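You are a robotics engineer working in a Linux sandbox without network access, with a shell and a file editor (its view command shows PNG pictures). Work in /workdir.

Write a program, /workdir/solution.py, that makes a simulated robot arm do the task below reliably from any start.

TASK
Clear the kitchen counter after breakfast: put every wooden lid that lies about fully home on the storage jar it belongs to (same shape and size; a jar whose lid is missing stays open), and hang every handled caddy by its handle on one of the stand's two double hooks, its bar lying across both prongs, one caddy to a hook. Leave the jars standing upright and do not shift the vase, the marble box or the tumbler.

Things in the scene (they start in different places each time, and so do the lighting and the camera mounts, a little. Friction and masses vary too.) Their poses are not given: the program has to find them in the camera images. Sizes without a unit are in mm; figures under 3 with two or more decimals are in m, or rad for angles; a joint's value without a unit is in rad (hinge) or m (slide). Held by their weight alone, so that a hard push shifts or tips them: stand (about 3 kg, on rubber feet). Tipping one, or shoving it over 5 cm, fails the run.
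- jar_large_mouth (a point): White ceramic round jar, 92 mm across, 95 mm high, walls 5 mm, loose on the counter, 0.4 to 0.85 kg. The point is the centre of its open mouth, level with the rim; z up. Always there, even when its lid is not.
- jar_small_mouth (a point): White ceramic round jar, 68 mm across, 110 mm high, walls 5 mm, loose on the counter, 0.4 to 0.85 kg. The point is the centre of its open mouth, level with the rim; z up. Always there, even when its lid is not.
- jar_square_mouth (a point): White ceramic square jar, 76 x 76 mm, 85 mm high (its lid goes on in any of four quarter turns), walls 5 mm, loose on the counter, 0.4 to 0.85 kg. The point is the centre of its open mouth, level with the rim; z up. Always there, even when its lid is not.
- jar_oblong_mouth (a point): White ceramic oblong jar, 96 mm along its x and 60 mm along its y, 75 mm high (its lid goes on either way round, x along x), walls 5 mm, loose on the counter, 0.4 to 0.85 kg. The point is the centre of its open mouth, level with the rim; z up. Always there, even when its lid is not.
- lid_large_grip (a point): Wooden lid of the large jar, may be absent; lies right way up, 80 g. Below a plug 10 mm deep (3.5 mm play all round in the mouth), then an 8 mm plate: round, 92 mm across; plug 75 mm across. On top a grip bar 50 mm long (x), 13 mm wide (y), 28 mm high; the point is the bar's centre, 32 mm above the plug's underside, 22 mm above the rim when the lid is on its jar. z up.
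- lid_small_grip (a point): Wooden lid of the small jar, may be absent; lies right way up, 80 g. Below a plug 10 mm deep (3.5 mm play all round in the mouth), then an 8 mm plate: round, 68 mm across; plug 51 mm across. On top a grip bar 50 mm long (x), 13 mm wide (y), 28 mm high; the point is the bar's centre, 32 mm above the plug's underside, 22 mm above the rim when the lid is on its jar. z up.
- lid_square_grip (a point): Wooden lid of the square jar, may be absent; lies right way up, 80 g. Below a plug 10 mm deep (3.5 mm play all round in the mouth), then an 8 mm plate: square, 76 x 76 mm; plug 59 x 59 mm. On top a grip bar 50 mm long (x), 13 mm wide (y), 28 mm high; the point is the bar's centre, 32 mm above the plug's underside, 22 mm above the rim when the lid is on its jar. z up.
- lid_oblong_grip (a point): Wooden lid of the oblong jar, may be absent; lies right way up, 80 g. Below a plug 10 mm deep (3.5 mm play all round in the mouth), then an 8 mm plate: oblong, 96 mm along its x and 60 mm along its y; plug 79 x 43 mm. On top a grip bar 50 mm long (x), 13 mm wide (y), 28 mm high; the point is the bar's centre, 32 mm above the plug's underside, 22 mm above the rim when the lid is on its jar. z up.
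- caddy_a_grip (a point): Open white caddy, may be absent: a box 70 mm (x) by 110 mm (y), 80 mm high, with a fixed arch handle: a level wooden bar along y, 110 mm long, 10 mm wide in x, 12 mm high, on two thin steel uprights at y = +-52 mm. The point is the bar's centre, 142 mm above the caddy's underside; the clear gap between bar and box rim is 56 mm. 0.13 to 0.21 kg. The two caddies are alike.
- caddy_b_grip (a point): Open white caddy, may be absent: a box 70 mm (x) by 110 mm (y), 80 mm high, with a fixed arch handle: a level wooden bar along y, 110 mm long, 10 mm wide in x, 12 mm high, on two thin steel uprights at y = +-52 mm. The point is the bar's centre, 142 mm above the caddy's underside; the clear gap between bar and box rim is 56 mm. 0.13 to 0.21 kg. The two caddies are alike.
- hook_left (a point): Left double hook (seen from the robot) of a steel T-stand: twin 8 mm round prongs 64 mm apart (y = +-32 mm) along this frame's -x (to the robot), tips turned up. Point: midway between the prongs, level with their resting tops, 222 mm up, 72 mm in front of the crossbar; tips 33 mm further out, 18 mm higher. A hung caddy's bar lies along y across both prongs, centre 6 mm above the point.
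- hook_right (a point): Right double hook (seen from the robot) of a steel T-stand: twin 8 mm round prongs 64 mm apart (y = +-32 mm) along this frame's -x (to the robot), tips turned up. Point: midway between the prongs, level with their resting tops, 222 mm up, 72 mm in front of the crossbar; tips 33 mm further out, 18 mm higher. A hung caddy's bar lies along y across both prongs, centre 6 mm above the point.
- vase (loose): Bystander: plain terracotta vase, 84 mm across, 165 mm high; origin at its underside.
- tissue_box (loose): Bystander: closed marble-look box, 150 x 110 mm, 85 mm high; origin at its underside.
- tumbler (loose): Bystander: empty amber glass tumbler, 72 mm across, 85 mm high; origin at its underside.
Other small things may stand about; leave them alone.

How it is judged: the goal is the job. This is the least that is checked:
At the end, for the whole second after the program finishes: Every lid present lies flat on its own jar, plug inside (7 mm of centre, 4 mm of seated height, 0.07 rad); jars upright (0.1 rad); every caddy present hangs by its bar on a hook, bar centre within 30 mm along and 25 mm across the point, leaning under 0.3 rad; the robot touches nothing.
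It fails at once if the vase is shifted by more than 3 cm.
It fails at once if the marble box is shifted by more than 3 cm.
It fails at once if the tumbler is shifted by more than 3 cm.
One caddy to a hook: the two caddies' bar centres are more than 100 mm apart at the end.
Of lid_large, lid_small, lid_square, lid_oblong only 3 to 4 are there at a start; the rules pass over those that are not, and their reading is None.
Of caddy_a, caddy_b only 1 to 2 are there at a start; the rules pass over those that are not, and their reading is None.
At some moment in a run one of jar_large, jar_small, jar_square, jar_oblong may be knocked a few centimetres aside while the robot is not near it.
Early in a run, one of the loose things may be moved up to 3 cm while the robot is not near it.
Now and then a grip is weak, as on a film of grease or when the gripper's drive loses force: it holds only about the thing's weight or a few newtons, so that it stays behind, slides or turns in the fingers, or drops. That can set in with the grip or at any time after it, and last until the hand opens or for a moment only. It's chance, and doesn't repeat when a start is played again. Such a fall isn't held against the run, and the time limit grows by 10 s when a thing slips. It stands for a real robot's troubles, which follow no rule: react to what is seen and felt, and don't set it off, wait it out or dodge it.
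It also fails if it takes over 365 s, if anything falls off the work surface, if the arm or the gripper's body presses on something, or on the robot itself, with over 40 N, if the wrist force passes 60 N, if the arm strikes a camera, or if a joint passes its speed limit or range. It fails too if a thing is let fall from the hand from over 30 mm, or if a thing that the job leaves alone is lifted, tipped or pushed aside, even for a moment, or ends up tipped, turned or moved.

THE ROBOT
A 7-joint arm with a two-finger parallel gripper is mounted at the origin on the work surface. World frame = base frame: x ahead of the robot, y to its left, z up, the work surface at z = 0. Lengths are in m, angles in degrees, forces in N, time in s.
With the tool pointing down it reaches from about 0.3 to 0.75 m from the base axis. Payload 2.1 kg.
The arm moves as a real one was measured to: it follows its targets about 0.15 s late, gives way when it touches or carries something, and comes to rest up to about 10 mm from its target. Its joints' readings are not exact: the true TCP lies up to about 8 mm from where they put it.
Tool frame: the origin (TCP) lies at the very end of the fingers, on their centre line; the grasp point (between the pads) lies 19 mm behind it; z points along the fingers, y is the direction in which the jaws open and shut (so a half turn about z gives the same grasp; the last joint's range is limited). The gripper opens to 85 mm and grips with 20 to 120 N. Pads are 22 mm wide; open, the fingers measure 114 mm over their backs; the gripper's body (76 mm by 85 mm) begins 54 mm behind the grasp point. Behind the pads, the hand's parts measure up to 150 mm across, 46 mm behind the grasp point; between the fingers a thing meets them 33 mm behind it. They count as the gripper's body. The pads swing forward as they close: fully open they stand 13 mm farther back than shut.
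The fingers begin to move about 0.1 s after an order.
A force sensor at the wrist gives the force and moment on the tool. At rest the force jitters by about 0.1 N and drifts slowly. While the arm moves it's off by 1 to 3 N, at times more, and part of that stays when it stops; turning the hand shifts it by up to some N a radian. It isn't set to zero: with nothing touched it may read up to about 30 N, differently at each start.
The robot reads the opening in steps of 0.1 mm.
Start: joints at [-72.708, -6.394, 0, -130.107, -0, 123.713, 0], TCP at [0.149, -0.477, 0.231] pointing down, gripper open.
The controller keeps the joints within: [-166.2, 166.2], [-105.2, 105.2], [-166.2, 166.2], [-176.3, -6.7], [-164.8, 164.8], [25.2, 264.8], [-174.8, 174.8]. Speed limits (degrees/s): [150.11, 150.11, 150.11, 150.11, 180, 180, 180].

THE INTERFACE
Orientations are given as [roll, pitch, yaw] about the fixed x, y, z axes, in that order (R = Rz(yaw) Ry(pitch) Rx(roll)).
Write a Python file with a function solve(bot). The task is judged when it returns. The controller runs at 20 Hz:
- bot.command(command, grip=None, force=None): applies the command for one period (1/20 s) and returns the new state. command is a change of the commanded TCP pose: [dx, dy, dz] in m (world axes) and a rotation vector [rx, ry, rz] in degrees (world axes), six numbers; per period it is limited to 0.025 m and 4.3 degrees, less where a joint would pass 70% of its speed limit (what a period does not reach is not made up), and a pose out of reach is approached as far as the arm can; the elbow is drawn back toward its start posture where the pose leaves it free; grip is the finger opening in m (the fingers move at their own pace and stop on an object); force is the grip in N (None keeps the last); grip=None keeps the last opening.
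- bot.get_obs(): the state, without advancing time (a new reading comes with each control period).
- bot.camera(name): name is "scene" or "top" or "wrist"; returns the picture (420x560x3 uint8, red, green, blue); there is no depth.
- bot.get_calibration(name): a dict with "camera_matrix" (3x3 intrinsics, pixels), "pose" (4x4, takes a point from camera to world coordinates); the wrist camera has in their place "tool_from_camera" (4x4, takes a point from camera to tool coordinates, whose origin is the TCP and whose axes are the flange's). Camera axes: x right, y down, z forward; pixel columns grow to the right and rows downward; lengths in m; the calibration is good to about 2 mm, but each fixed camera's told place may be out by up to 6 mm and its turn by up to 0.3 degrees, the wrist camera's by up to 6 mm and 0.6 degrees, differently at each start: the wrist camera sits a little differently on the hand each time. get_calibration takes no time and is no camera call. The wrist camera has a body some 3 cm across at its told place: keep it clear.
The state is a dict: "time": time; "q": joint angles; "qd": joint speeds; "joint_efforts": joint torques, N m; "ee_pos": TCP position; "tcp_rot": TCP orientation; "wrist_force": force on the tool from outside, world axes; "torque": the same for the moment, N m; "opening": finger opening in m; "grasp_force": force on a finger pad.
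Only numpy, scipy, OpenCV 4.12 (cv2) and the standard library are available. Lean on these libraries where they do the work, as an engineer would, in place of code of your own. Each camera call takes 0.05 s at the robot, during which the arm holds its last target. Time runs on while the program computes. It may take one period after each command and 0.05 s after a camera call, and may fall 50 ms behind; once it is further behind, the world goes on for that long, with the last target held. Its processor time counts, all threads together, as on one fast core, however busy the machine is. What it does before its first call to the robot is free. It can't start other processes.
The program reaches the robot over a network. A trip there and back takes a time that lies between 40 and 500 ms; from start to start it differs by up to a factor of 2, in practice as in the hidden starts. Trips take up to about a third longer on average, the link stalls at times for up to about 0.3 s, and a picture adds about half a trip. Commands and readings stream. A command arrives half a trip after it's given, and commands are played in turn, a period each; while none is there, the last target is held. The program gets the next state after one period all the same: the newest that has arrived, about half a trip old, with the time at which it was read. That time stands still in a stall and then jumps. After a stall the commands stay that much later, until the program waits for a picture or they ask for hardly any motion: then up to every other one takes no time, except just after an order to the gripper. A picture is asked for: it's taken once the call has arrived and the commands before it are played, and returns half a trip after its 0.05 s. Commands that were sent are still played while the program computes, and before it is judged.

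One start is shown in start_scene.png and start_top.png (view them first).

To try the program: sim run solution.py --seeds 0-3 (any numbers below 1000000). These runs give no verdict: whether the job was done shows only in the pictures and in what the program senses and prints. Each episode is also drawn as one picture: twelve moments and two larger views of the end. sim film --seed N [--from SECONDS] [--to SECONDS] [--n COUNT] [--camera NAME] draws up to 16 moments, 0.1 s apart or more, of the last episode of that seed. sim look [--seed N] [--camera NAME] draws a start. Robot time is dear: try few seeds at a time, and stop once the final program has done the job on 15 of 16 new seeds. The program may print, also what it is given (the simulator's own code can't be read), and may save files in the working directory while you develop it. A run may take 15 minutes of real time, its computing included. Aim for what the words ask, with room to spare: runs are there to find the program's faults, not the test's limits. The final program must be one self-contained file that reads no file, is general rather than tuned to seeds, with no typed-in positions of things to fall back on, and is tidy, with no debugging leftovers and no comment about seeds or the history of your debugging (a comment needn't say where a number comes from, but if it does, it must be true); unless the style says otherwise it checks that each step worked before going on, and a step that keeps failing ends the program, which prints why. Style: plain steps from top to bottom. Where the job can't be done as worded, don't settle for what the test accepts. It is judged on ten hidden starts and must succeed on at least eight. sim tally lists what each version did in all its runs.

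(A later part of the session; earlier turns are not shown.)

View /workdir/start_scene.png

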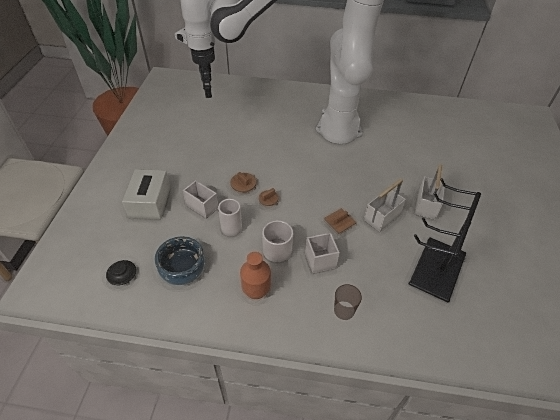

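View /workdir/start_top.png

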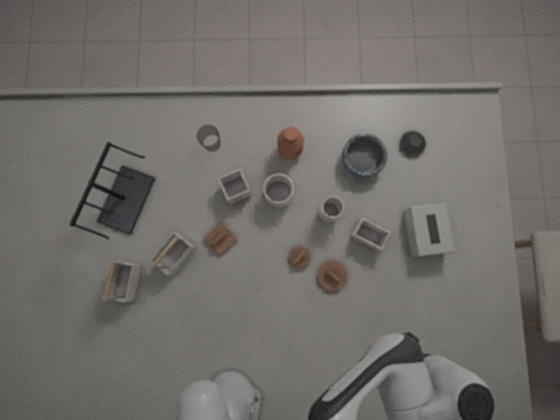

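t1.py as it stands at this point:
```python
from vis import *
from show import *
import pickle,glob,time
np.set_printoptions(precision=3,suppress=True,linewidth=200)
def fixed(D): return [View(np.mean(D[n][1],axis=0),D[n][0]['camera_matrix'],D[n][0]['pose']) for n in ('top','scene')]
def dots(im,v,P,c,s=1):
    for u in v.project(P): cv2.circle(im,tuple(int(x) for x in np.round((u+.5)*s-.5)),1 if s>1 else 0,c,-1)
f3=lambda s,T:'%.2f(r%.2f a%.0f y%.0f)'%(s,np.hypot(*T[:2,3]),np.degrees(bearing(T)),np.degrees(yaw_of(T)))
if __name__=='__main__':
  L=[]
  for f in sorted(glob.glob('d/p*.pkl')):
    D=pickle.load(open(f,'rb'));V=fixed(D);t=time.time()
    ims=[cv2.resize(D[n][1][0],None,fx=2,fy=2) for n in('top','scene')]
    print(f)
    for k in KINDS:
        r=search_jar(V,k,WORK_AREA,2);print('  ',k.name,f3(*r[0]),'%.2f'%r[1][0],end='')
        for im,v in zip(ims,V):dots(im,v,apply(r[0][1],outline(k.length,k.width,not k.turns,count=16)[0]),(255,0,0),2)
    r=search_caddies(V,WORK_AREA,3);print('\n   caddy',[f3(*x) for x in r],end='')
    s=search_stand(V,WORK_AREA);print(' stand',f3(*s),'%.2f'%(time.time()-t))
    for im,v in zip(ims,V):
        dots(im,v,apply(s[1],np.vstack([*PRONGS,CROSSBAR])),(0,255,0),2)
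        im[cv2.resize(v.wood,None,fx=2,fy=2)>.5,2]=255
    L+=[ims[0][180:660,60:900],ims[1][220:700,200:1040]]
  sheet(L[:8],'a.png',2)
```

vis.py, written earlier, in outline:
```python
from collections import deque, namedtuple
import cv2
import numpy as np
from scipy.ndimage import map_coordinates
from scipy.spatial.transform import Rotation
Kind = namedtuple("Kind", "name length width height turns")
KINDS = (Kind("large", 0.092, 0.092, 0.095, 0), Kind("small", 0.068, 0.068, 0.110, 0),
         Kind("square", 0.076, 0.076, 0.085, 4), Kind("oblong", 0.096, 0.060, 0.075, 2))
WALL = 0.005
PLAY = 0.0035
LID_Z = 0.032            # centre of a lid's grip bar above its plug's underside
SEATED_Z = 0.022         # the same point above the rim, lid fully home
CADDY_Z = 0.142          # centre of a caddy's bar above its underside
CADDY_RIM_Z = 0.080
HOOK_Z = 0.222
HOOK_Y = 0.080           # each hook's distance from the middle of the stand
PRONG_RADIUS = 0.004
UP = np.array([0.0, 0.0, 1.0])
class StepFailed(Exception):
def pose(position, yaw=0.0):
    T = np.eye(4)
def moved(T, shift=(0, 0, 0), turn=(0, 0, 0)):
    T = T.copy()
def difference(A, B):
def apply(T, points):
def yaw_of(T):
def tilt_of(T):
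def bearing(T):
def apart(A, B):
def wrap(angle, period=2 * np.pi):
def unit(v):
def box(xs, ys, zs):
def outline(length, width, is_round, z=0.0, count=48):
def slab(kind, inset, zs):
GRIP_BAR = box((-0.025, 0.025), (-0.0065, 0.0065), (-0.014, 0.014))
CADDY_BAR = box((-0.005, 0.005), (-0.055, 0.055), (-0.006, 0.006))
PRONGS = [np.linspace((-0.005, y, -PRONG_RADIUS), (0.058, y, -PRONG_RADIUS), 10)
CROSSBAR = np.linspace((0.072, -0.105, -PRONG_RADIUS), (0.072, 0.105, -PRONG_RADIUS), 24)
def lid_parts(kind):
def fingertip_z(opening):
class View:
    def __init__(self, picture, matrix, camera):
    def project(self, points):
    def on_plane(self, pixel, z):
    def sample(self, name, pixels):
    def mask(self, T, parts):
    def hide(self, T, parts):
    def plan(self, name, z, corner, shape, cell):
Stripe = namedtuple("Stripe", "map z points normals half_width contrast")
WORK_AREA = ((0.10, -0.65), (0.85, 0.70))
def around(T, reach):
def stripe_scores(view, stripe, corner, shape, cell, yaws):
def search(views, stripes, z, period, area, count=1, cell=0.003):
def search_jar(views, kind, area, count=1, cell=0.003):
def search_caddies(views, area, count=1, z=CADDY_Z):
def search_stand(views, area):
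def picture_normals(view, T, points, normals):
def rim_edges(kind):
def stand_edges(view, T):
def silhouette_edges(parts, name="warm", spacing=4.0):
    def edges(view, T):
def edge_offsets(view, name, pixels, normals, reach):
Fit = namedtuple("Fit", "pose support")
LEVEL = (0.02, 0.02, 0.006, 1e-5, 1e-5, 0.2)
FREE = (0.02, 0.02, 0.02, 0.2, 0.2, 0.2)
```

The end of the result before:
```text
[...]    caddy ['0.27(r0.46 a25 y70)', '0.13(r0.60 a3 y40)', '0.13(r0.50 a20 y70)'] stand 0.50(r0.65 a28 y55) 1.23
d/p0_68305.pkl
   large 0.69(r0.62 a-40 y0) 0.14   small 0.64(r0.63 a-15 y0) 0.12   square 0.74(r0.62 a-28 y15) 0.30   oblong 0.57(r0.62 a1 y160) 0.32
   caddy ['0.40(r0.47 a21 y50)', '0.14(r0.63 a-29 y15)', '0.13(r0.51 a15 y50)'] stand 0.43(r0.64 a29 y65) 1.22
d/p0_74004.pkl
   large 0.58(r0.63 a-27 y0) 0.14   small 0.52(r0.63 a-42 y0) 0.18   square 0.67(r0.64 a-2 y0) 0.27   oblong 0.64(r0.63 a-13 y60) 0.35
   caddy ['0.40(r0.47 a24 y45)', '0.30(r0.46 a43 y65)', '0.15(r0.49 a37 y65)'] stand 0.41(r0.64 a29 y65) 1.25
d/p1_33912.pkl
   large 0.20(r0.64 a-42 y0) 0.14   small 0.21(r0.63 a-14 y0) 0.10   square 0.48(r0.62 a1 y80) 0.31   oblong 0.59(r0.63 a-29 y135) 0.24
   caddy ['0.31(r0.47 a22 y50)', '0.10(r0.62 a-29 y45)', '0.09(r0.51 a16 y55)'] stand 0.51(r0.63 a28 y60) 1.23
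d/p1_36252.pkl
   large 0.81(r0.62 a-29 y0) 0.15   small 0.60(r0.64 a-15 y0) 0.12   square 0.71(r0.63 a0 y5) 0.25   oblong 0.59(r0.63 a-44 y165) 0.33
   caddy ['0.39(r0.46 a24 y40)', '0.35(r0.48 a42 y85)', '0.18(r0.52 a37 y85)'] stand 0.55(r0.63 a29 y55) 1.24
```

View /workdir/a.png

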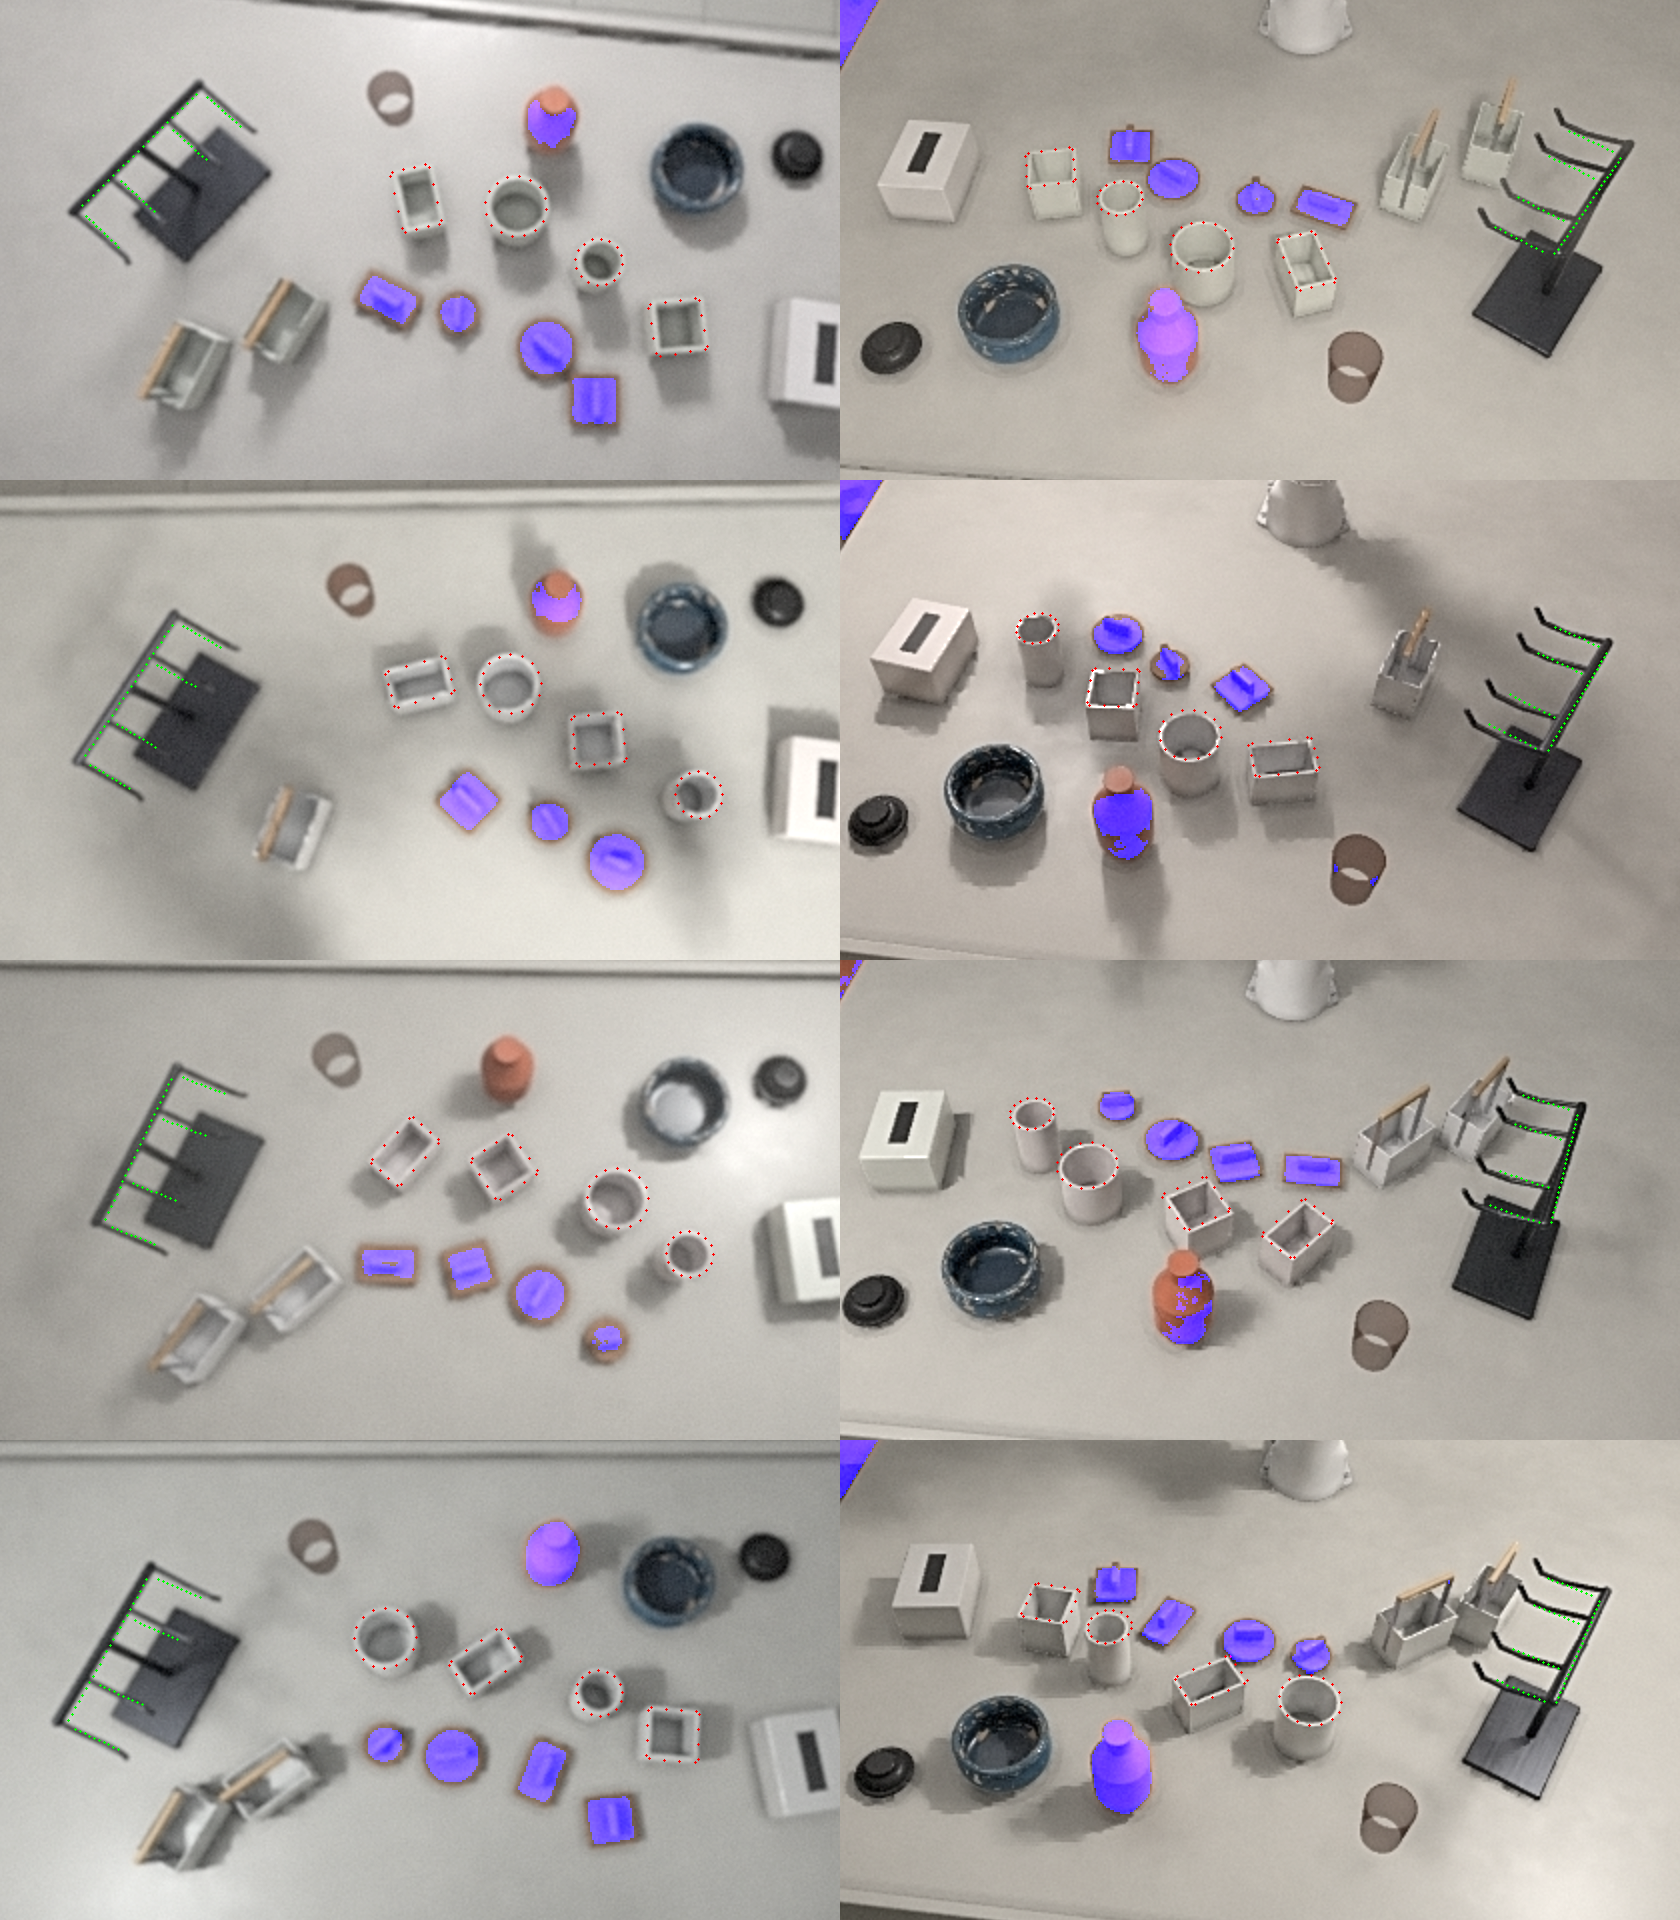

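```bash
cd /workdir; cat > t2.py <<'E'
from t1 import *
for f in sorted(glob.glob('d/p*.pkl')):
    D=pickle.load(open(f,'rb'));V=fixed(D)
    for n,v in zip(('top','scene'),V):
        rgb=np.mean(D[n][1],axis=0)
        some = rgb[::6, ::6].reshape(-1, 3)
        grey = some[(np.ptp(some, axis=1) < 0.22 * some.max(axis=1))& (some[:, 1] > 0.6 * np.percentile(some[:, 1], 90))]
        rgb=cv2.GaussianBlur(rgb,(0,0),.7)/np.median(grey,0);r,g,b=cv2.split(rgb)
        m=np.uint8(r-b>.14*r+.03)
        N,lab,st,ce=cv2.connectedComponentsWithStats(m);s=[]
        for i in range(1,N):
            p=v.on_plane(ce[i],.03)
            if st[i,4]>40 and .1<p[0]<.95 and abs(p[1])<.6:
                R,G,B=rgb[lab==i].mean(0);s.append((np.hypot(*p[:2]),st[i,4],(R-B)/R,(G-B)/(R-B)))
        print(n[:3],' | '.join('%.2f %d s%.2f h%.2f'%x for x in sorted(s)))
L=[]
for f in ('d/p0_37518.pkl','d/p1_33912.pkl','d/p0_37235.pkl'):
    D=pickle.load(open(f,'rb'));ims=[cv2.resize(D[n][1][0],None,fx=2,fy=2) for n in('top','scene')]
    L+=[ims[0][180:660,60:900],ims[1][220:700,200:1040]]
sheet(L,'a.png',2)
E
python3 t2.py
cat > t3.py <<'E'
from t1 import *
import vis
def tool(o):
    T=np.eye(4);T[:3,:3]=Rotation.from_euler('xyz',o['tcp_rot'],degrees=True).as_matrix();T[:3,3]=o['ee_pos'];return T
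def hand_parts(op):
    z=fingertip_z(op);g=op/2
    return [box((-.012,.012),(s*g,s*(g+.016)),(z,z-.05)) for s in(-1,1)]+[box((-.019,.03),(s*max(g-.008,0),s*.07),(z-.035,z-.09)) for s in(-1,1)]+[box((-.038,.038),(-.043,.043),(-.073,-.1))]
def pads(op,th=.0075):
    z=fingertip_z(op);g=op/2
    sil=silhouette_edges([box((-.011,.011),(s*g,s*(g+th)),(z,z-.0375)) for s in(-1,1)],'dark',1.5)
    def e(v,T):
        n,P,N=sil(v,T);k=(P[:,2]>z-.005)|((np.abs(P[:,1])<g+1e-4)&(P[:,2]>z-.025)&(g>.01));return n,P[k],N[k]
    return e
if __name__=='__main__':
  L=[]
  for f in sorted(glob.glob('d/p*.pkl')):
    D=pickle.load(open(f,'rb'))
    c=D['wc'] if 'wc' in D else D['wrist'][0]
    for o,im in ([D['w'][i] for i in (0,5,7,8,9,14)] if 'w' in D else [(D['obs'],D['wrist'][1][0])]):
        v=View(im,c['camera_matrix'],c['tool_from_camera']);e=pads(o['opening'])
        r=fit([v],e,np.eye(4),(.004,.004,.004,1e-5,1e-5,.005),(16,12,8,5,3,2,2))
        print(f,o['opening'],r.pose[:3,3]*1e3,np.degrees(yaw_of(r.pose)).round(2),r.support)
        I=cv2.resize(im,None,fx=3,fy=3);dots(I,v,apply(r.pose,e(v,r.pose)[1]),(255,0,0),3);L.append(I[720:1100,510:1410])
  sheet(L[:4]+L[-6:],'b.png',2)
E
python3 t3.py
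```

View /workdir/a.png

View /workdir/b.png

```text
top 0.46 354 s0.31 h0.36 | 0.47 586 s0.31 h0.36 | 0.47 1340 s0.34 h0.36 | 0.47 215 s0.23 h0.52 | 0.49 173 s0.21 h0.54 | 0.81 728 s0.39 h0.24
sce 0.36 43 s0.18 h0.49 | 0.42 64 s0.19 h0.53 | 0.47 832 s0.35 h0.38 | 0.47 283 s0.32 h0.38 | 0.48 445 s0.33 h0.39 | 0.76 1194 s0.42 h0.25
top 0.45 607 s0.37 h0.40 | 0.46 370 s0.36 h0.40 | 0.47 124 s0.20 h0.45 | 0.47 725 s0.37 h0.41 | 0.77 41 s0.21 h0.30 | 0.80 696 s0.40 h0.24 | 0.82 160 s0.22 h0.28
sce 0.36 83 s0.21 h0.47 | 0.47 448 s0.38 h0.40 | 0.48 254 s0.33 h0.38 | 0.49 417 s0.40 h0.40 | 0.77 1071 s0.42 h0.24 | 0.77 520 s0.21 h0.28
top 0.46 350 s0.27 h0.36 | 0.46 652 s0.30 h0.35 | 0.46 547 s0.29 h0.37 | 0.46 557 s0.29 h0.36 | 0.50 66 s0.18 h0.49 | 0.79 697 s0.36 h0.20
sce 0.37 73 s0.22 h0.53 | 0.43 69 s0.22 h0.50 | 0.47 250 s0.39 h0.40 | 0.48 483 s0.41 h0.38 | 0.48 450 s0.39 h0.39 | 0.48 449 s0.40 h0.39 | 0.75 1193 s0.48 h0.23
top 0.46 682 s0.35 h0.38 | 0.47 357 s0.32 h0.39 | 0.48 602 s0.35 h0.37 | 0.48 125 s0.19 h0.52 | 0.48 610 s0.34 h0.40 | 0.50 100 s0.18 h0.54 | 0.81 783 s0.44 h0.28
sce 0.38 77 s0.20 h0.54 | 0.48 499 s0.39 h0.41 | 0.49 302 s0.36 h0.41 | 0.49 389 s0.40 h0.40 | 0.50 409 s0.38 h0.42 | 0.78 1158 s0.50 h0.30
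top 0.47 682 s0.35 h0.40 | 0.48 358 s0.33 h0.40 | 0.48 594 s0.33 h0.39 | 0.48 134 s0.19 h0.45 | 0.51 130 s0.18 h0.46 | 0.81 698 s0.40 h0.25 | 0.83 52 s0.20 h0.32
sce 0.38 93 s0.21 h0.45 | 0.48 502 s0.38 h0.41 | 0.48 279 s0.38 h0.41 | 0.49 459 s0.38 h0.41 | 0.76 1159 s0.45 h0.26
top 0.46 635 s0.38 h0.39 | 0.47 653 s0.34 h0.38 | 0.47 715 s0.39 h0.39 | 0.48 76 s0.18 h0.56 | 0.79 688 s0.41 h0.26 | 0.81 85 s0.20 h0.27
sce 0.42 59 s0.19 h0.57 | 0.48 409 s0.40 h0.39 | 0.48 470 s0.41 h0.39 | 0.49 478 s0.43 h0.39 | 0.75 1135 s0.47 h0.27 | 0.77 219 s0.21 h0.27 | 0.79 92 s0.21 h0.29
top 0.47 661 s0.36 h0.38 | 0.47 366 s0.36 h0.37 | 0.47 636 s0.36 h0.37 | 0.48 705 s0.39 h0.37 | 0.50 143 s0.20 h0.50 | 0.81 729 s0.40 h0.26 | 0.83 119 s0.21 h0.28
sce 0.43 67 s0.21 h0.54 | 0.49 328 s0.29 h0.38 | 0.49 284 s0.37 h0.40 | 0.50 391 s0.31 h0.38 | 0.50 507 s0.41 h0.39 | 0.77 1101 s0.45 h0.29 | 0.79 475 s0.22 h0.31
top 0.45 605 s0.34 h0.38 | 0.47 606 s0.34 h0.37 | 0.48 370 s0.32 h0.39 | 0.48 664 s0.34 h0.37 | 0.50 117 s0.20 h0.57 | 0.80 723 s0.43 h0.23
sce 0.47 399 s0.30 h0.38 | 0.48 376 s0.29 h0.38 | 0.49 218 s0.26 h0.39 | 0.50 471 s0.31 h0.38 | 0.76 1110 s0.38 h0.24
top 0.47 598 s0.35 h0.38 | 0.47 685 s0.35 h0.37 | 0.47 610 s0.35 h0.38 | 0.48 164 s0.20 h0.50 | 0.81 756 s0.42 h0.27 | 0.82 84 s0.19 h0.25
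sce 0.38 77 s0.23 h0.50 | 0.49 416 s0.30 h0.38 | 0.49 406 s0.30 h0.39 | 0.50 415 s0.32 h0.39 | 0.78 1155 s0.39 h0.27
top 0.46 331 s0.28 h0.36 | 0.48 585 s0.30 h0.36 | 0.48 660 s0.32 h0.36 | 0.49 147 s0.19 h0.48 | 0.50 60 s0.18 h0.51 | 0.80 641 s0.35 h0.24
sce 0.38 83 s0.20 h0.52 | 0.43 42 s0.17 h0.54 | 0.47 274 s0.36 h0.41 | 0.49 370 s0.39 h0.40 | 0.49 456 s0.41 h0.39 | 0.75 1087 s0.43 h0.27
top 0.46 700 s0.33 h0.36 | 0.46 606 s0.32 h0.35 | 0.46 574 s0.30 h0.35 | 0.51 128 s0.19 h0.51 | 0.80 728 s0.42 h0.24
sce 0.47 409 s0.33 h0.36 | 0.48 393 s0.31 h0.36 | 0.48 419 s0.29 h0.35 | 0.76 1110 s0.37 h0.23
top 0.46 603 s0.32 h0.41 | 0.46 706 s0.33 h0.40 | 0.48 627 s0.30 h0.40 | 0.48 160 s0.19 h0.45 | 0.79 754 s0.38 h0.22
sce 0.48 414 s0.32 h0.40 | 0.48 450 s0.34 h0.40 | 0.49 378 s0.31 h0.39 | 0.76 1157 s0.39 h0.23
top 0.46 610 s0.35 h0.33 | 0.46 377 s0.37 h0.34 | 0.47 703 s0.36 h0.35 | 0.47 620 s0.34 h0.35 | 0.48 123 s0.19 h0.52 | 0.81 744 s0.43 h0.25 | 0.81 111 s0.21 h0.30
sce 0.39 65 s0.21 h0.53 | 0.48 248 s0.42 h0.36 | 0.48 448 s0.40 h0.34 | 0.49 450 s0.34 h0.34 | 0.49 529 s0.38 h0.35 | 0.78 1198 s0.51 h0.26
top 0.47 410 s0.36 h0.37 | 0.47 654 s0.36 h0.38 | 0.48 663 s0.36 h0.38 | 0.48 732 s0.37 h0.39 | 0.49 175 s0.21 h0.43 | 0.50 144 s0.20 h0.44 | 0.80 717 s0.40 h0.26
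sce 0.38 96 s0.20 h0.45 | 0.42 46 s0.18 h0.44 | 0.47 236 s0.33 h0.38 | 0.47 410 s0.33 h0.38 | 0.48 443 s0.32 h0.37 | 0.48 499 s0.34 h0.38 | 0.74 1061 s0.35 h0.25
top 0.46 638 s0.33 h0.37 | 0.46 594 s0.34 h0.37 | 0.47 358 s0.34 h0.38 | 0.47 689 s0.34 h0.37 | 0.49 170 s0.22 h0.50 | 0.80 727 s0.41 h0.22 | 0.82 109 s0.20 h0.28
sce 0.38 79 s0.23 h0.50 | 0.47 283 s0.22 h0.33 | 0.48 79 s0.26 h0.32 | 0.48 262 s0.26 h0.36 | 0.48 307 s0.23 h0.32 | 0.76 1070 s0.35 h0.21
top 0.47 574 s0.32 h0.38 | 0.47 568 s0.32 h0.38 | 0.47 351 s0.32 h0.39 | 0.48 156 s0.20 h0.52 | 0.48 693 s0.34 h0.38 | 0.51 139 s0.20 h0.53 | 0.82 697 s0.40 h0.27
sce 0.38 125 s0.20 h0.53 | 0.43 63 s0.20 h0.54 | 0.48 267 s0.36 h0.42 | 0.49 436 s0.39 h0.41 | 0.49 422 s0.39 h0.42 | 0.49 415 s0.41 h0.41 | 0.78 1105 s0.43 h0.28
d/p0_33486.pkl 0.085386 [ 1.368  0.906 -3.317] -0.08 0.4117647058823529
d/p0_34502.pkl 0.085386 [ 4.54  -2.395 -0.2  ] -0.18 0.5728155339805825
d/p0_34548.pkl 0.085386 [-1.314  4.511 -5.172] 0.02 0.4752475247524752
d/p0_34801.pkl 0.085386 [-3.211 -2.126  1.176] -0.33 0.4368932038834951
d/p0_34843.pkl 0.085386 [ 0.453 -3.236 -3.782] -0.36 0.4854368932038835
d/p0_34897.pkl 0.085386 [ 2.625  0.287 -4.39 ] 0.08 0.5784313725490197
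d/p0_35765.pkl 0.085386 [-0.292 -0.118 -4.924] 0.0 0.5686274509803921
d/p0_36922.pkl 0.085386 [ 2.428 -2.139 -2.126] -0.13 0.4854368932038835
d/p0_37001.pkl 0.085386 [ 1.957  1.585 -3.78 ] -0.29 0.42574257425742573
d/p0_37235.pkl 0.085386 [ 1.009 -3.792 -4.099] -0.35 0.46601941747572817
d/p0_37487.pkl 0.085386 [4.881 3.213 1.01 ] 0.04 0.5436893203883495
d/p0_37518.pkl 0.085386 [-0.606 -2.548 -5.416] -0.13 0.5686274509803921
d/p0_68305.pkl 0.085386 [ 3.841  3.36  -2.548] -0.05 0.3069306930693069
d/p0_74004.pkl 0.085386 [ 2.589 -2.663 -3.031] -0.23 0.46078431372549017
d/p1_33912.pkl 0.085386 [-1.506 -0.857  3.52 ] -0.21 0.5631067961165048
d/p1_33912.pkl 0.085386 [ 0.582 -0.841  3.325] -0.07 0.5145631067961165
d/p1_33912.pkl 0.0 [-0.189  4.48   1.837] -0.02 0.6222222222222222
d/p1_33912.pkl 0.0 [-0.247  4.438  1.576] -0.01 0.4666666666666667
d/p1_33912.pkl 0.044954 [ 0.154 -0.743  3.222] -0.16 0.6190476190476191
d/p1_33912.pkl 0.044954 [-0.533 -0.785  2.7  ] -0.12 0.5523809523809524
d/p1_36252.pkl 0.085386 [-1.019 -0.961 -3.487] -0.23 0.6078431372549019
d/p1_36252.pkl 0.085386 [-1.22  -0.909 -3.572] -0.11 0.5196078431372549
d/p1_36252.pkl 0.0 [3.223 3.673 0.172] 0.01 0.5227272727272727
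d/p1_36252.pkl 0.0 [ 2.965  3.815 -0.503] 0.02 0.4318181818181818
d/p1_36252.pkl 0.044954 [ 0.957 -0.755 -3.263] 0.04 0.6116504854368932
d/p1_36252.pkl 0.044954 [ 0.748 -0.813 -3.682] -0.0 0.4854368932038835
```

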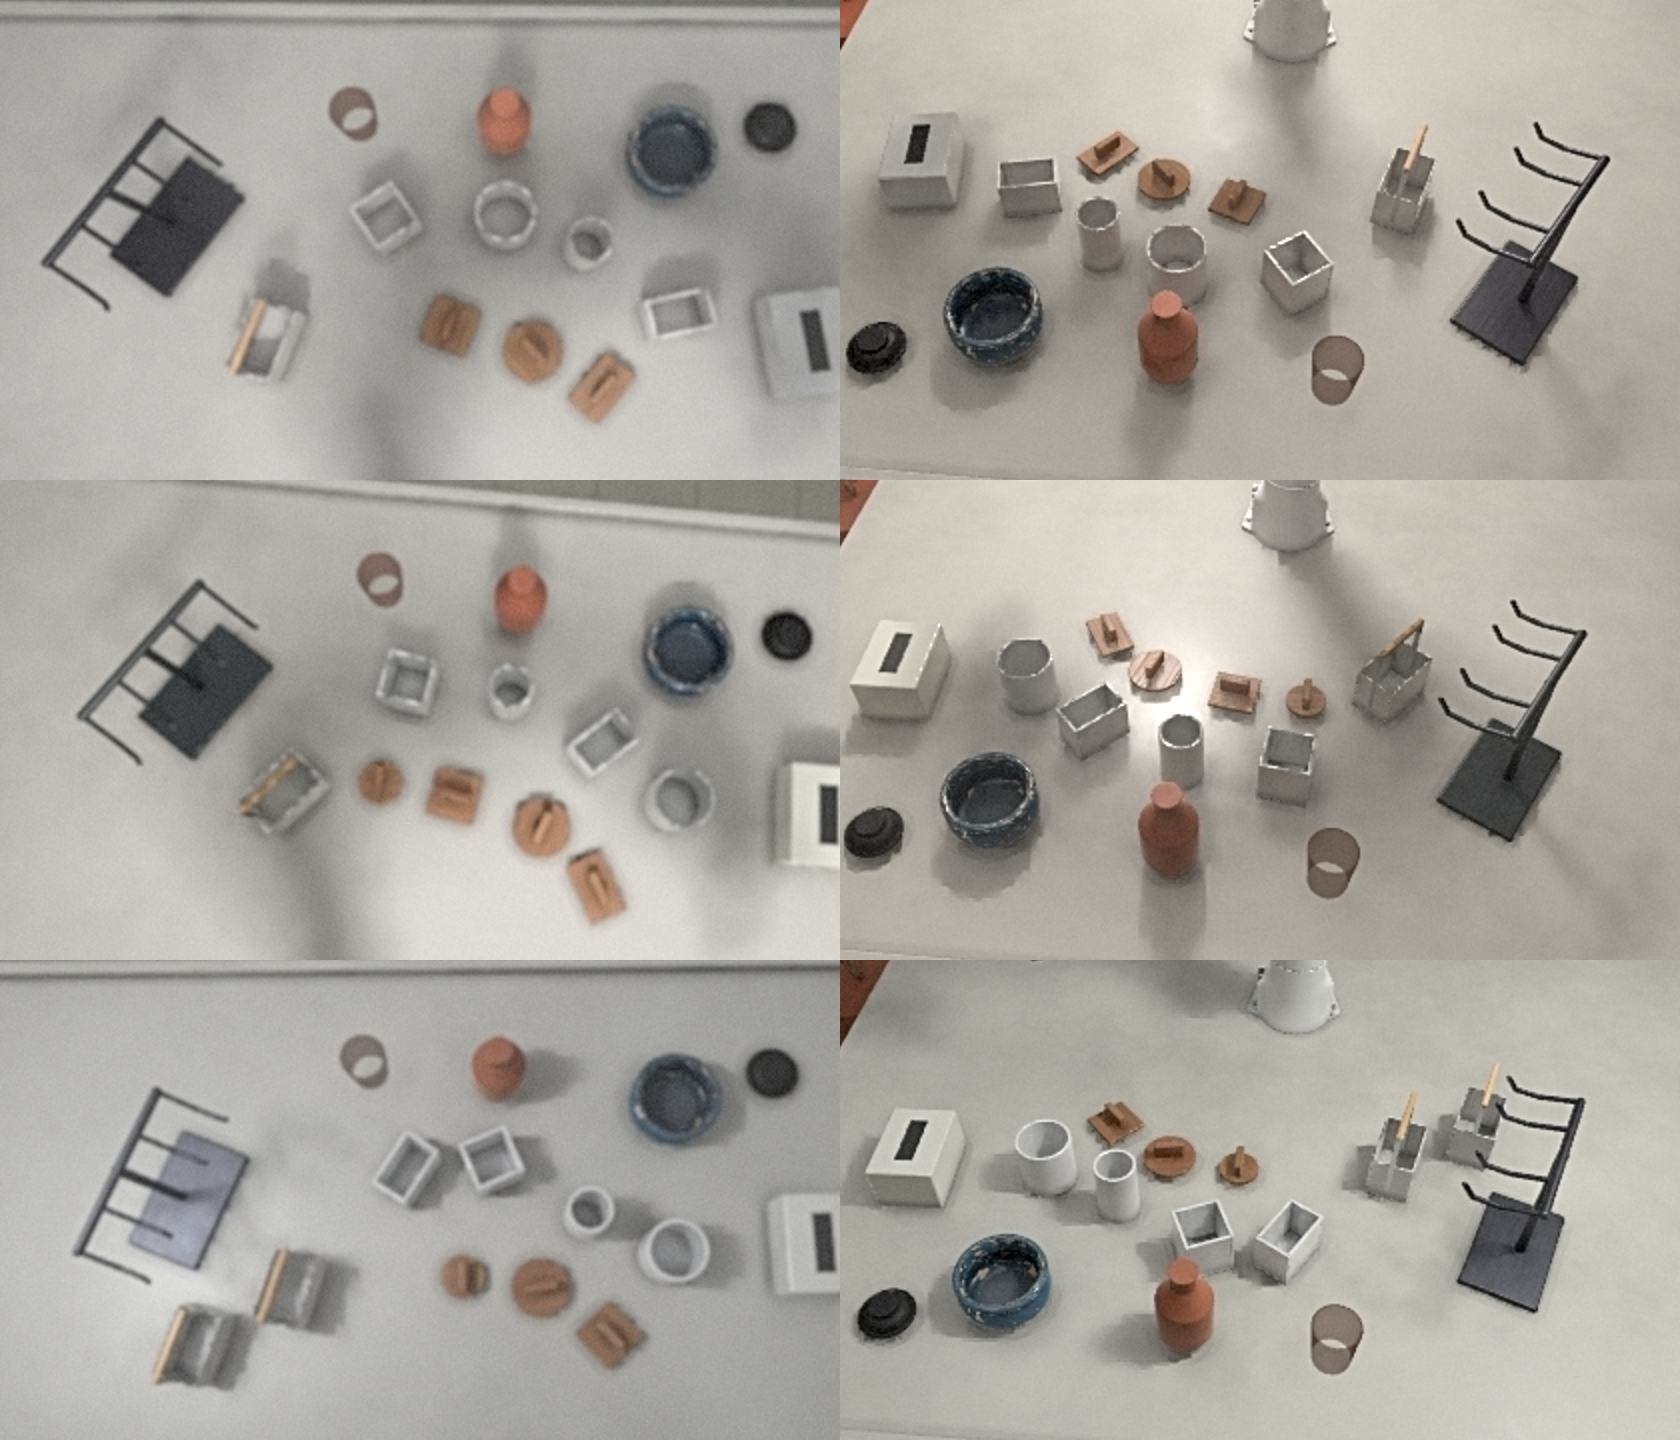

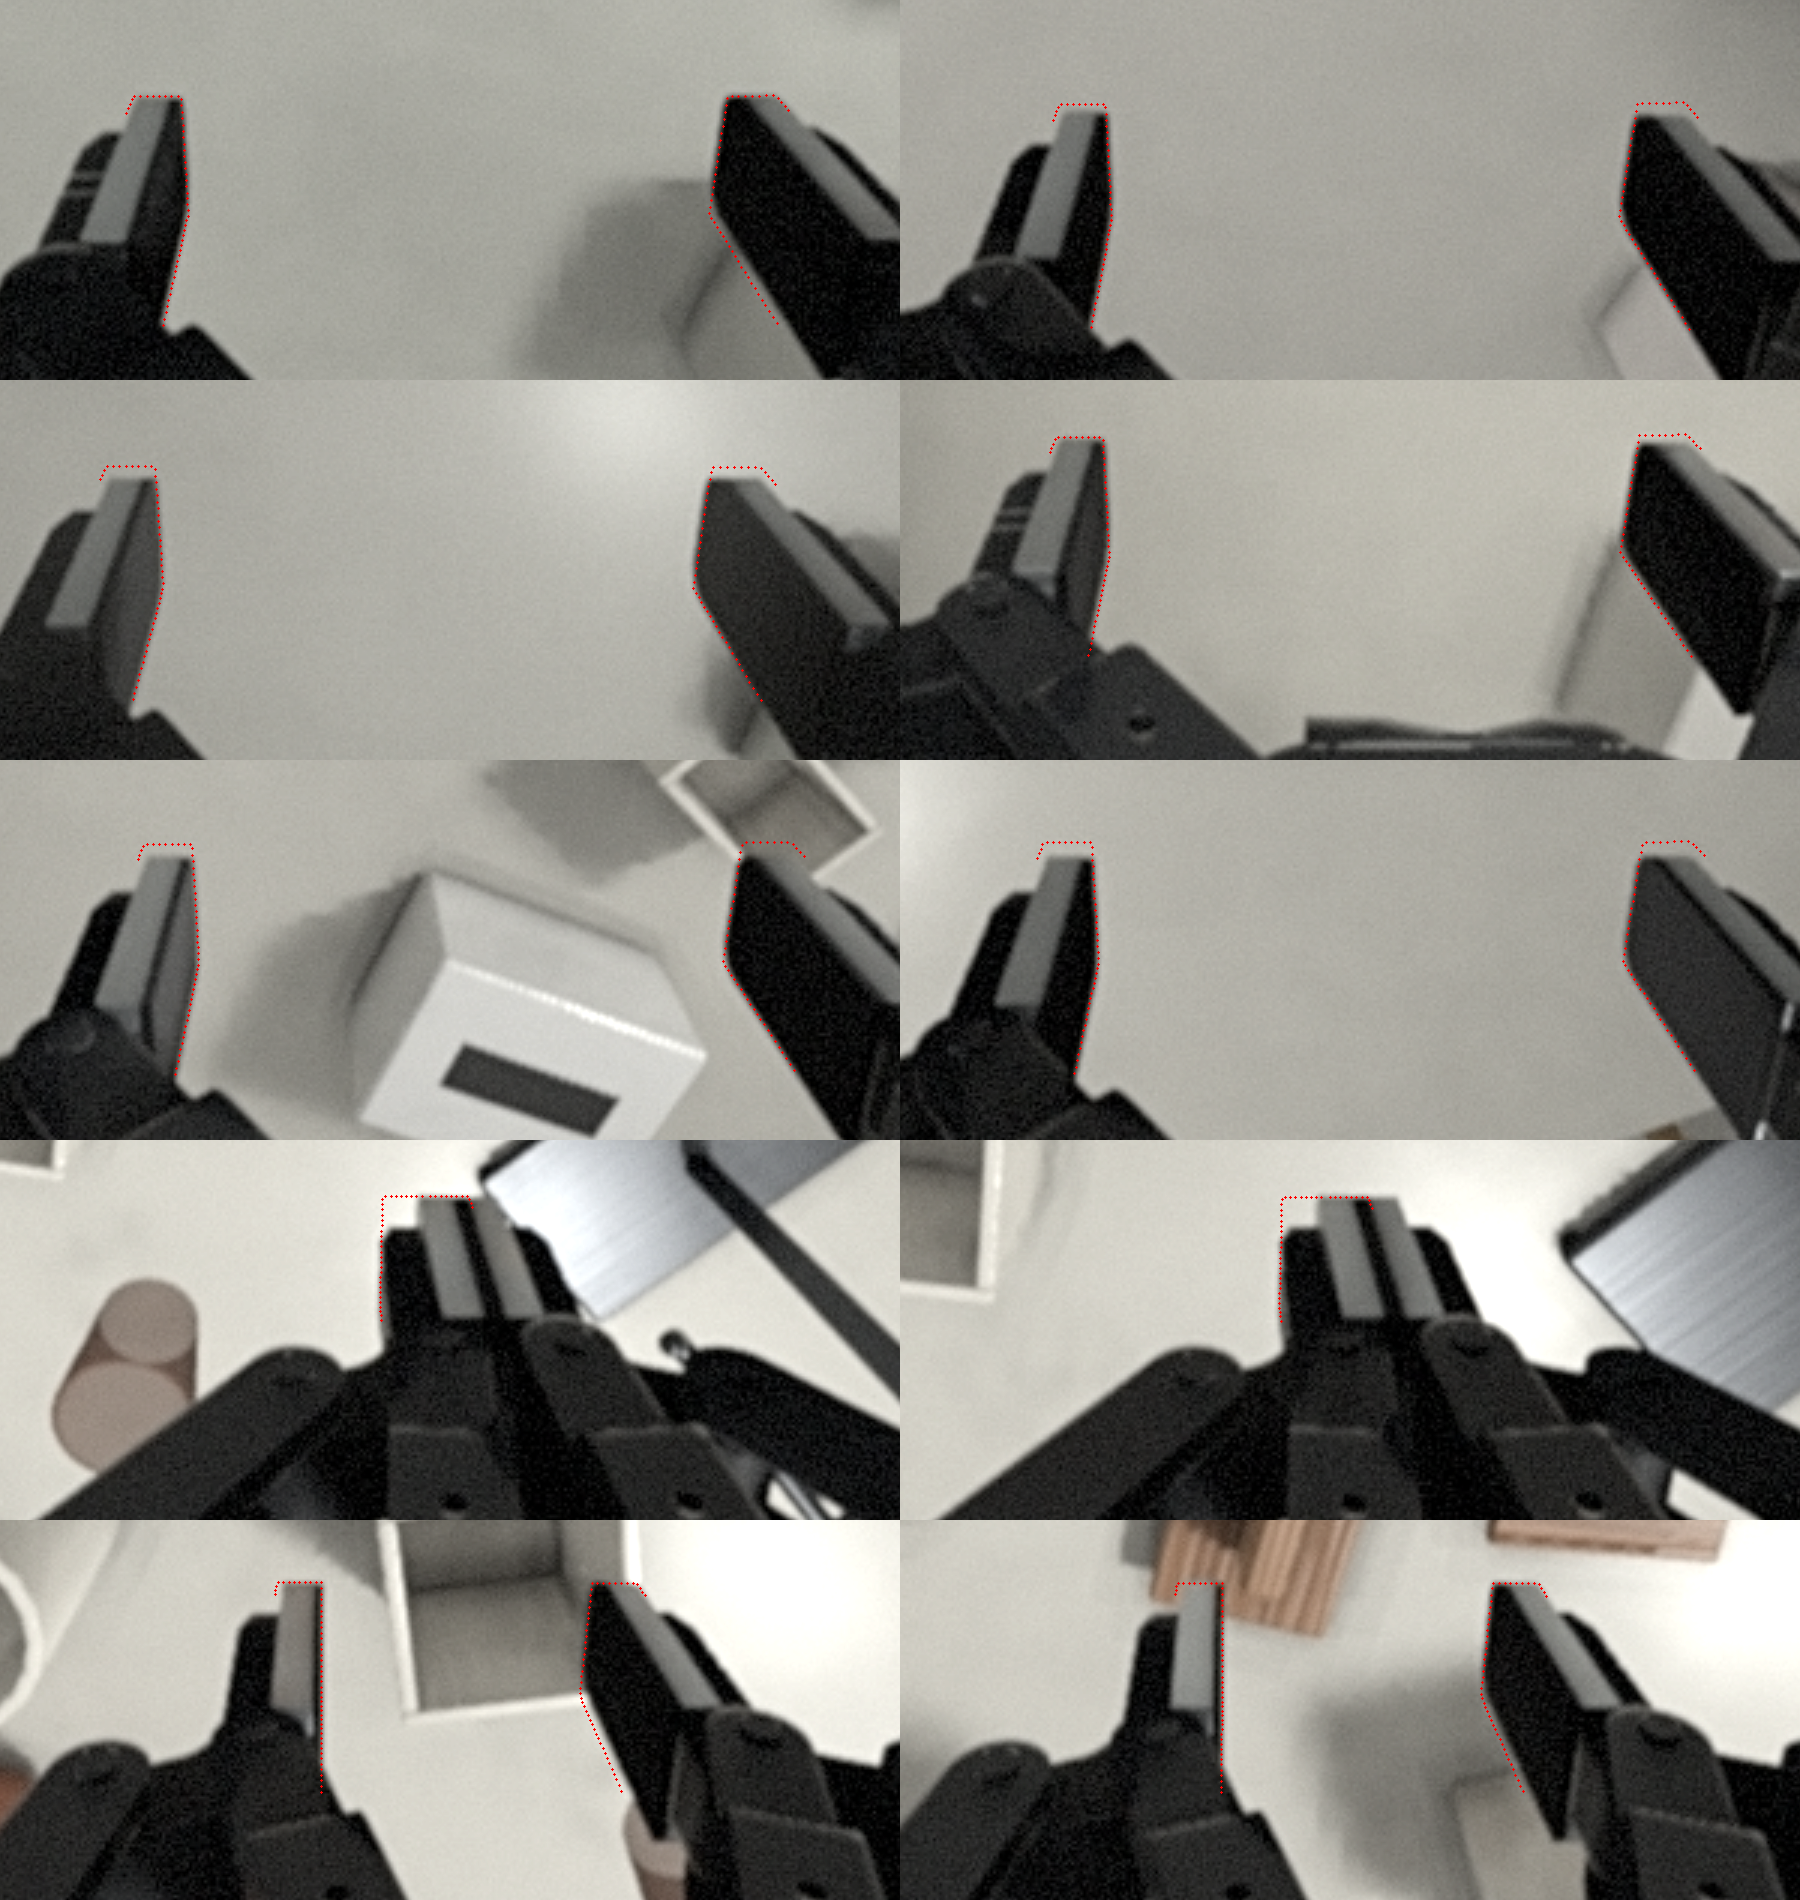

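```bash
cd /workdir; sed -i 's/def pads(op,th=.0075):/def pads(op,th=.0063,w=.0098):/; s/box((-.011,.011),(s\*g,s\*(g+th))/box((-w,w),(s*g,s*(g+th))/' t3.py
cat > t4.py <<'E'
from t3 import *
from scipy.optimize import least_squares
Ds=[pickle.load(open(f,'rb')) for f in sorted(glob.glob('d/p*.pkl'))]
for w in (.009,.0095,.01,.0105,.011):
  for th in (.006,.0065):
    S=[]
    for D in Ds[:14]:
        c=D['wrist'][0];v=View(D['wrist'][1][0],c['camera_matrix'],c['tool_from_camera'])
        r=fit([v],pads(.0854,th,w),np.eye(4),(.004,.004,.004,1e-5,1e-5,.005),(16,12,8,5,3,2,2));S.append([*r.pose[:3,3]*1e3,r.support])
    print(w,th,np.mean(S,0),np.std(S,0))
for D in Ds[14:]:
    c=D['wc'];K=c['camera_matrix'];X0=c['tool_from_camera']
    for i in (9,14,0,5):
        o,im=D['w'][i];r=fit([View(im,K,X0)],pads(o['opening']),np.eye(4),(.004,.004,.004,1e-5,1e-5,.005),(16,12,8,5,3,2,2));print(o['opening'],r.pose[:3,3]*1e3,r.support)
    X=np.linalg.inv(r.pose)@X0
    V=fixed(D);J=[search_jar(V,k,WORK_AREA)[0][1] for k in KINDS];obs=[];J0=[None]*4
    for j,k in enumerate(KINDS):
      print(k.name,J[j][:3,3]*1e3)
      for i,(o,im) in enumerate(D['w']):
        if i==0: continue
        v=View(im,K,tool(o)@X);v.hide(tool(o),hand_parts(o['opening']));e=rim_edges(k)
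        if v.sample('clear',v.project(apply(J[j],e(v,J[j])[1]))).mean()<.7: continue
        s,T=search_jar([v],k,around(J[j],.05),cell=.002)[0];r=fit([v],e,T,reaches=(4,3,2,2,2))
        print('   ',i,'%.2f'%s,r.pose[:3,3]*1e3,'%.1f %.2f'%(np.degrees(yaw_of(r.pose)),r.support),v.project(r.pose[:3,3]).round())
        n,P,N=e(v,r.pose);px=v.project(apply(r.pose,P));off,w,_=edge_offsets(v,n,px,N,2);m=w>.5
        obs.append((j,tool(o),P[m],N[m],(px+off[:,None]*N)[m]));J0[j]=r.pose
    for use in ((0,0),(1,0),(1,1)):
      def res(x):
        Xc=moved(X0,x[:3],x[3:6]);R=[]
        for j,T,P,N,px in obs:
            y=x[9+4*j:13+4*j];p=apply(np.linalg.inv(T@Xc)@moved(J0[j],y[:3],(0,0,y[3]*(j>1))),P);q=p[:,:2]/p[:,2:]
            q=q*(1+use[0]*x[6]*np.sum(q*q,1))[:,None]*(1+use[1]*x[7]);R.append(np.sum((q*K[0,0]+K[:2,2]-px)*N,1)+x[8])
        return np.r_[np.concatenate(R),x*1e-2]
      s=least_squares(res,np.zeros(25),loss='soft_l1',f_scale=.5,x_scale='jac');x=s.x
      tip=apply(X0@np.linalg.inv(moved(X0,x[:3],x[3:6])),[0,0,-.013])-[0,0,-.013]
      print('BA',x[:3]*1e3,np.degrees(x[3:6]),x[6:9],'rms',np.std(s.fun).round(3),'tip',tip*1e3,'dz',[round((J0[j][2,3]+x[11+4*j]-KINDS[j].height)*1e3,1).item() for j in range(4)])
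E
python3 t4.py
```

```text
0.009 0.006 [ 2.11  -0.458 -1.927  0.676] [2.222 2.598 1.995 0.063]
0.009 0.0065 [ 1.909 -0.471 -1.873  0.666] [2.261 2.611 2.037 0.059]
0.0095 0.006 [ 1.824 -0.426 -2.148  0.736] [2.309 2.617 2.084 0.032]
0.0095 0.0065 [ 1.788 -0.419 -2.157  0.752] [2.296 2.62  2.079 0.046]
0.01 0.006 [ 1.67  -0.384 -2.637  0.712] [2.288 2.614 2.103 0.031]
0.01 0.0065 [ 1.66  -0.371 -2.641  0.739] [2.276 2.614 2.099 0.038]
0.0105 0.006 [ 1.113 -0.384 -2.664  0.652] [2.258 2.583 2.029 0.046]
0.0105 0.0065 [ 1.203 -0.389 -2.88   0.658] [2.296 2.577 2.069 0.053]
0.011 0.006 [ 0.531 -0.406 -2.426  0.655] [2.279 2.61  2.077 0.035]
0.011 0.0065 [ 0.789 -0.419 -2.699  0.576] [2.172 2.59  2.144 0.065]
0.044954 [-0.68  -0.732  4.004] 0.8076923076923077
0.044954 [-0.646 -0.79   3.985] 0.6057692307692307
0.085386 [-0.328 -0.809  3.803] 0.7745098039215687
0.085386 [-0.272 -0.938  3.821] 0.7745098039215687
large [ 475. -425.   95.]
    12 0.68 [ 475.637 -410.242  100.237] -0.0 0.68 [ 45. 227.]
small [ 613. -149.  110.]
    7 0.96 [ 627.432 -158.956  114.702] -0.0 0.77 [ 32. 192.]
    10 0.92 [ 627.755 -154.555  111.608] -0.0 0.55 [190.  63.]
square [619.   7.  85.]
    1 0.94 [633.955   0.811  83.261] 81.1 0.83 [483. 238.]
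    3 0.89 [631.321   4.688  92.335] 80.7 0.86 [103. 245.]
    7 0.84 [632.118   3.998  91.42 ] 80.7 0.86 [172. 222.]
    8 0.69 [631.218   7.475  90.376] 80.9 0.93 [171. 250.]
    11 0.90 [632.208   6.783  88.331] 81.1 0.79 [378. 172.]
oblong [ 550. -302.   75.]
    2 0.83 [ 559.79  -306.268   85.187] 132.0 0.88 [ 72. 234.]
BA [ 1.025  5.137 24.169] [ 0.917 -0.283 -0.479] [ 0.     0.    -0.007] rms 0.471 tip [ -0.299  -2.765 -24.181] dz [-27.7, -26.9, -27.3, -25.1]
BA [ 0.797  5.388 22.426] [ 0.952 -0.225 -0.554] [-0.008  0.    -0.018] rms 0.447 tip [ -0.136  -2.812 -22.337] dz [-23.7, -23.4, -23.7, -20.1]
BA [ 1.058  5.383 25.626] [ 0.954 -0.246 -0.557] [-0.007 -0.002 -0.021] rms 0.445 tip [ -0.371  -2.855 -25.564] dz [-26.8, -26.1, -26.3, -23.1]
0.044954 [-0.528 -0.761 -3.541] 0.7669902912621359
0.044954 [-0.383 -0.845 -3.514] 0.6407766990291263
0.085386 [ 0.211 -0.994 -3.425] 0.7549019607843137
0.085386 [ 0.038 -0.889 -3.526] 0.6372549019607843
large [ 544. -299.   95.]
    2 0.81 [ 541.992 -306.264  101.906] -0.0 0.78 [ 57. 228.]
small [ 619. -167.  110.]
    7 0.65 [ 621.89  -174.63   115.557] -0.0 0.79 [ 13. 186.]
    9 0.63 [ 622.021 -169.501  115.837] -0.0 0.72 [143. 279.]
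    10 0.63 [ 622.522 -170.161  112.501] 0.0 0.63 [187.  33.]
square [628.   1.  85.]
    1 0.99 [636.053  -6.537  81.384] 5.1 0.85 [481. 243.]
    2 0.62 [634.987  -5.092  86.05 ] 5.2 0.82 [290. 282.]
    3 0.74 [630.92   -3.029  94.071] 4.8 0.85 [ 93. 246.]
    7 0.86 [632.227  -3.787  91.748] 4.9 0.83 [164. 223.]
    8 0.59 [631.187   0.25   91.077] 5.1 0.95 [160. 253.]
    10 0.64 [633.737  -0.087  87.168] 5.2 0.79 [247. 252.]
    11 0.96 [632.761  -0.757  87.497] 5.3 0.79 [379. 183.]
oblong [ 454. -431.   75.]
    1 0.74 [ 451.131 -438.817   83.572] 162.9 0.83 [145. 258.]
    12 0.37 [ 446.265 -394.389   76.26 ] 72.4 0.40 [ 55. 186.]
BA [ 1.497  6.325 33.21 ] [ 1.09  -0.478 -0.731] [-0.     0.     0.015] rms 6.104 tip [ -0.368  -3.449 -33.407] dz [-31.5, -29.3, -28.7, -521.9]
BA [ 2.118  6.116 48.369] [ 1.058 -0.554 -0.718] [-0.008  0.     0.023] rms 6.079 tip [ -1.014  -3.601 -48.685] dz [-43.6, -43.0, -42.7, -531.0]
BA [ 2.37   6.082 51.408] [ 1.054 -0.574 -0.718] [-0.007 -0.002  0.023] rms 6.085 tip [ -1.27   -3.633 -51.751] dz [-46.3, -45.5, -45.2, -534.0]
```

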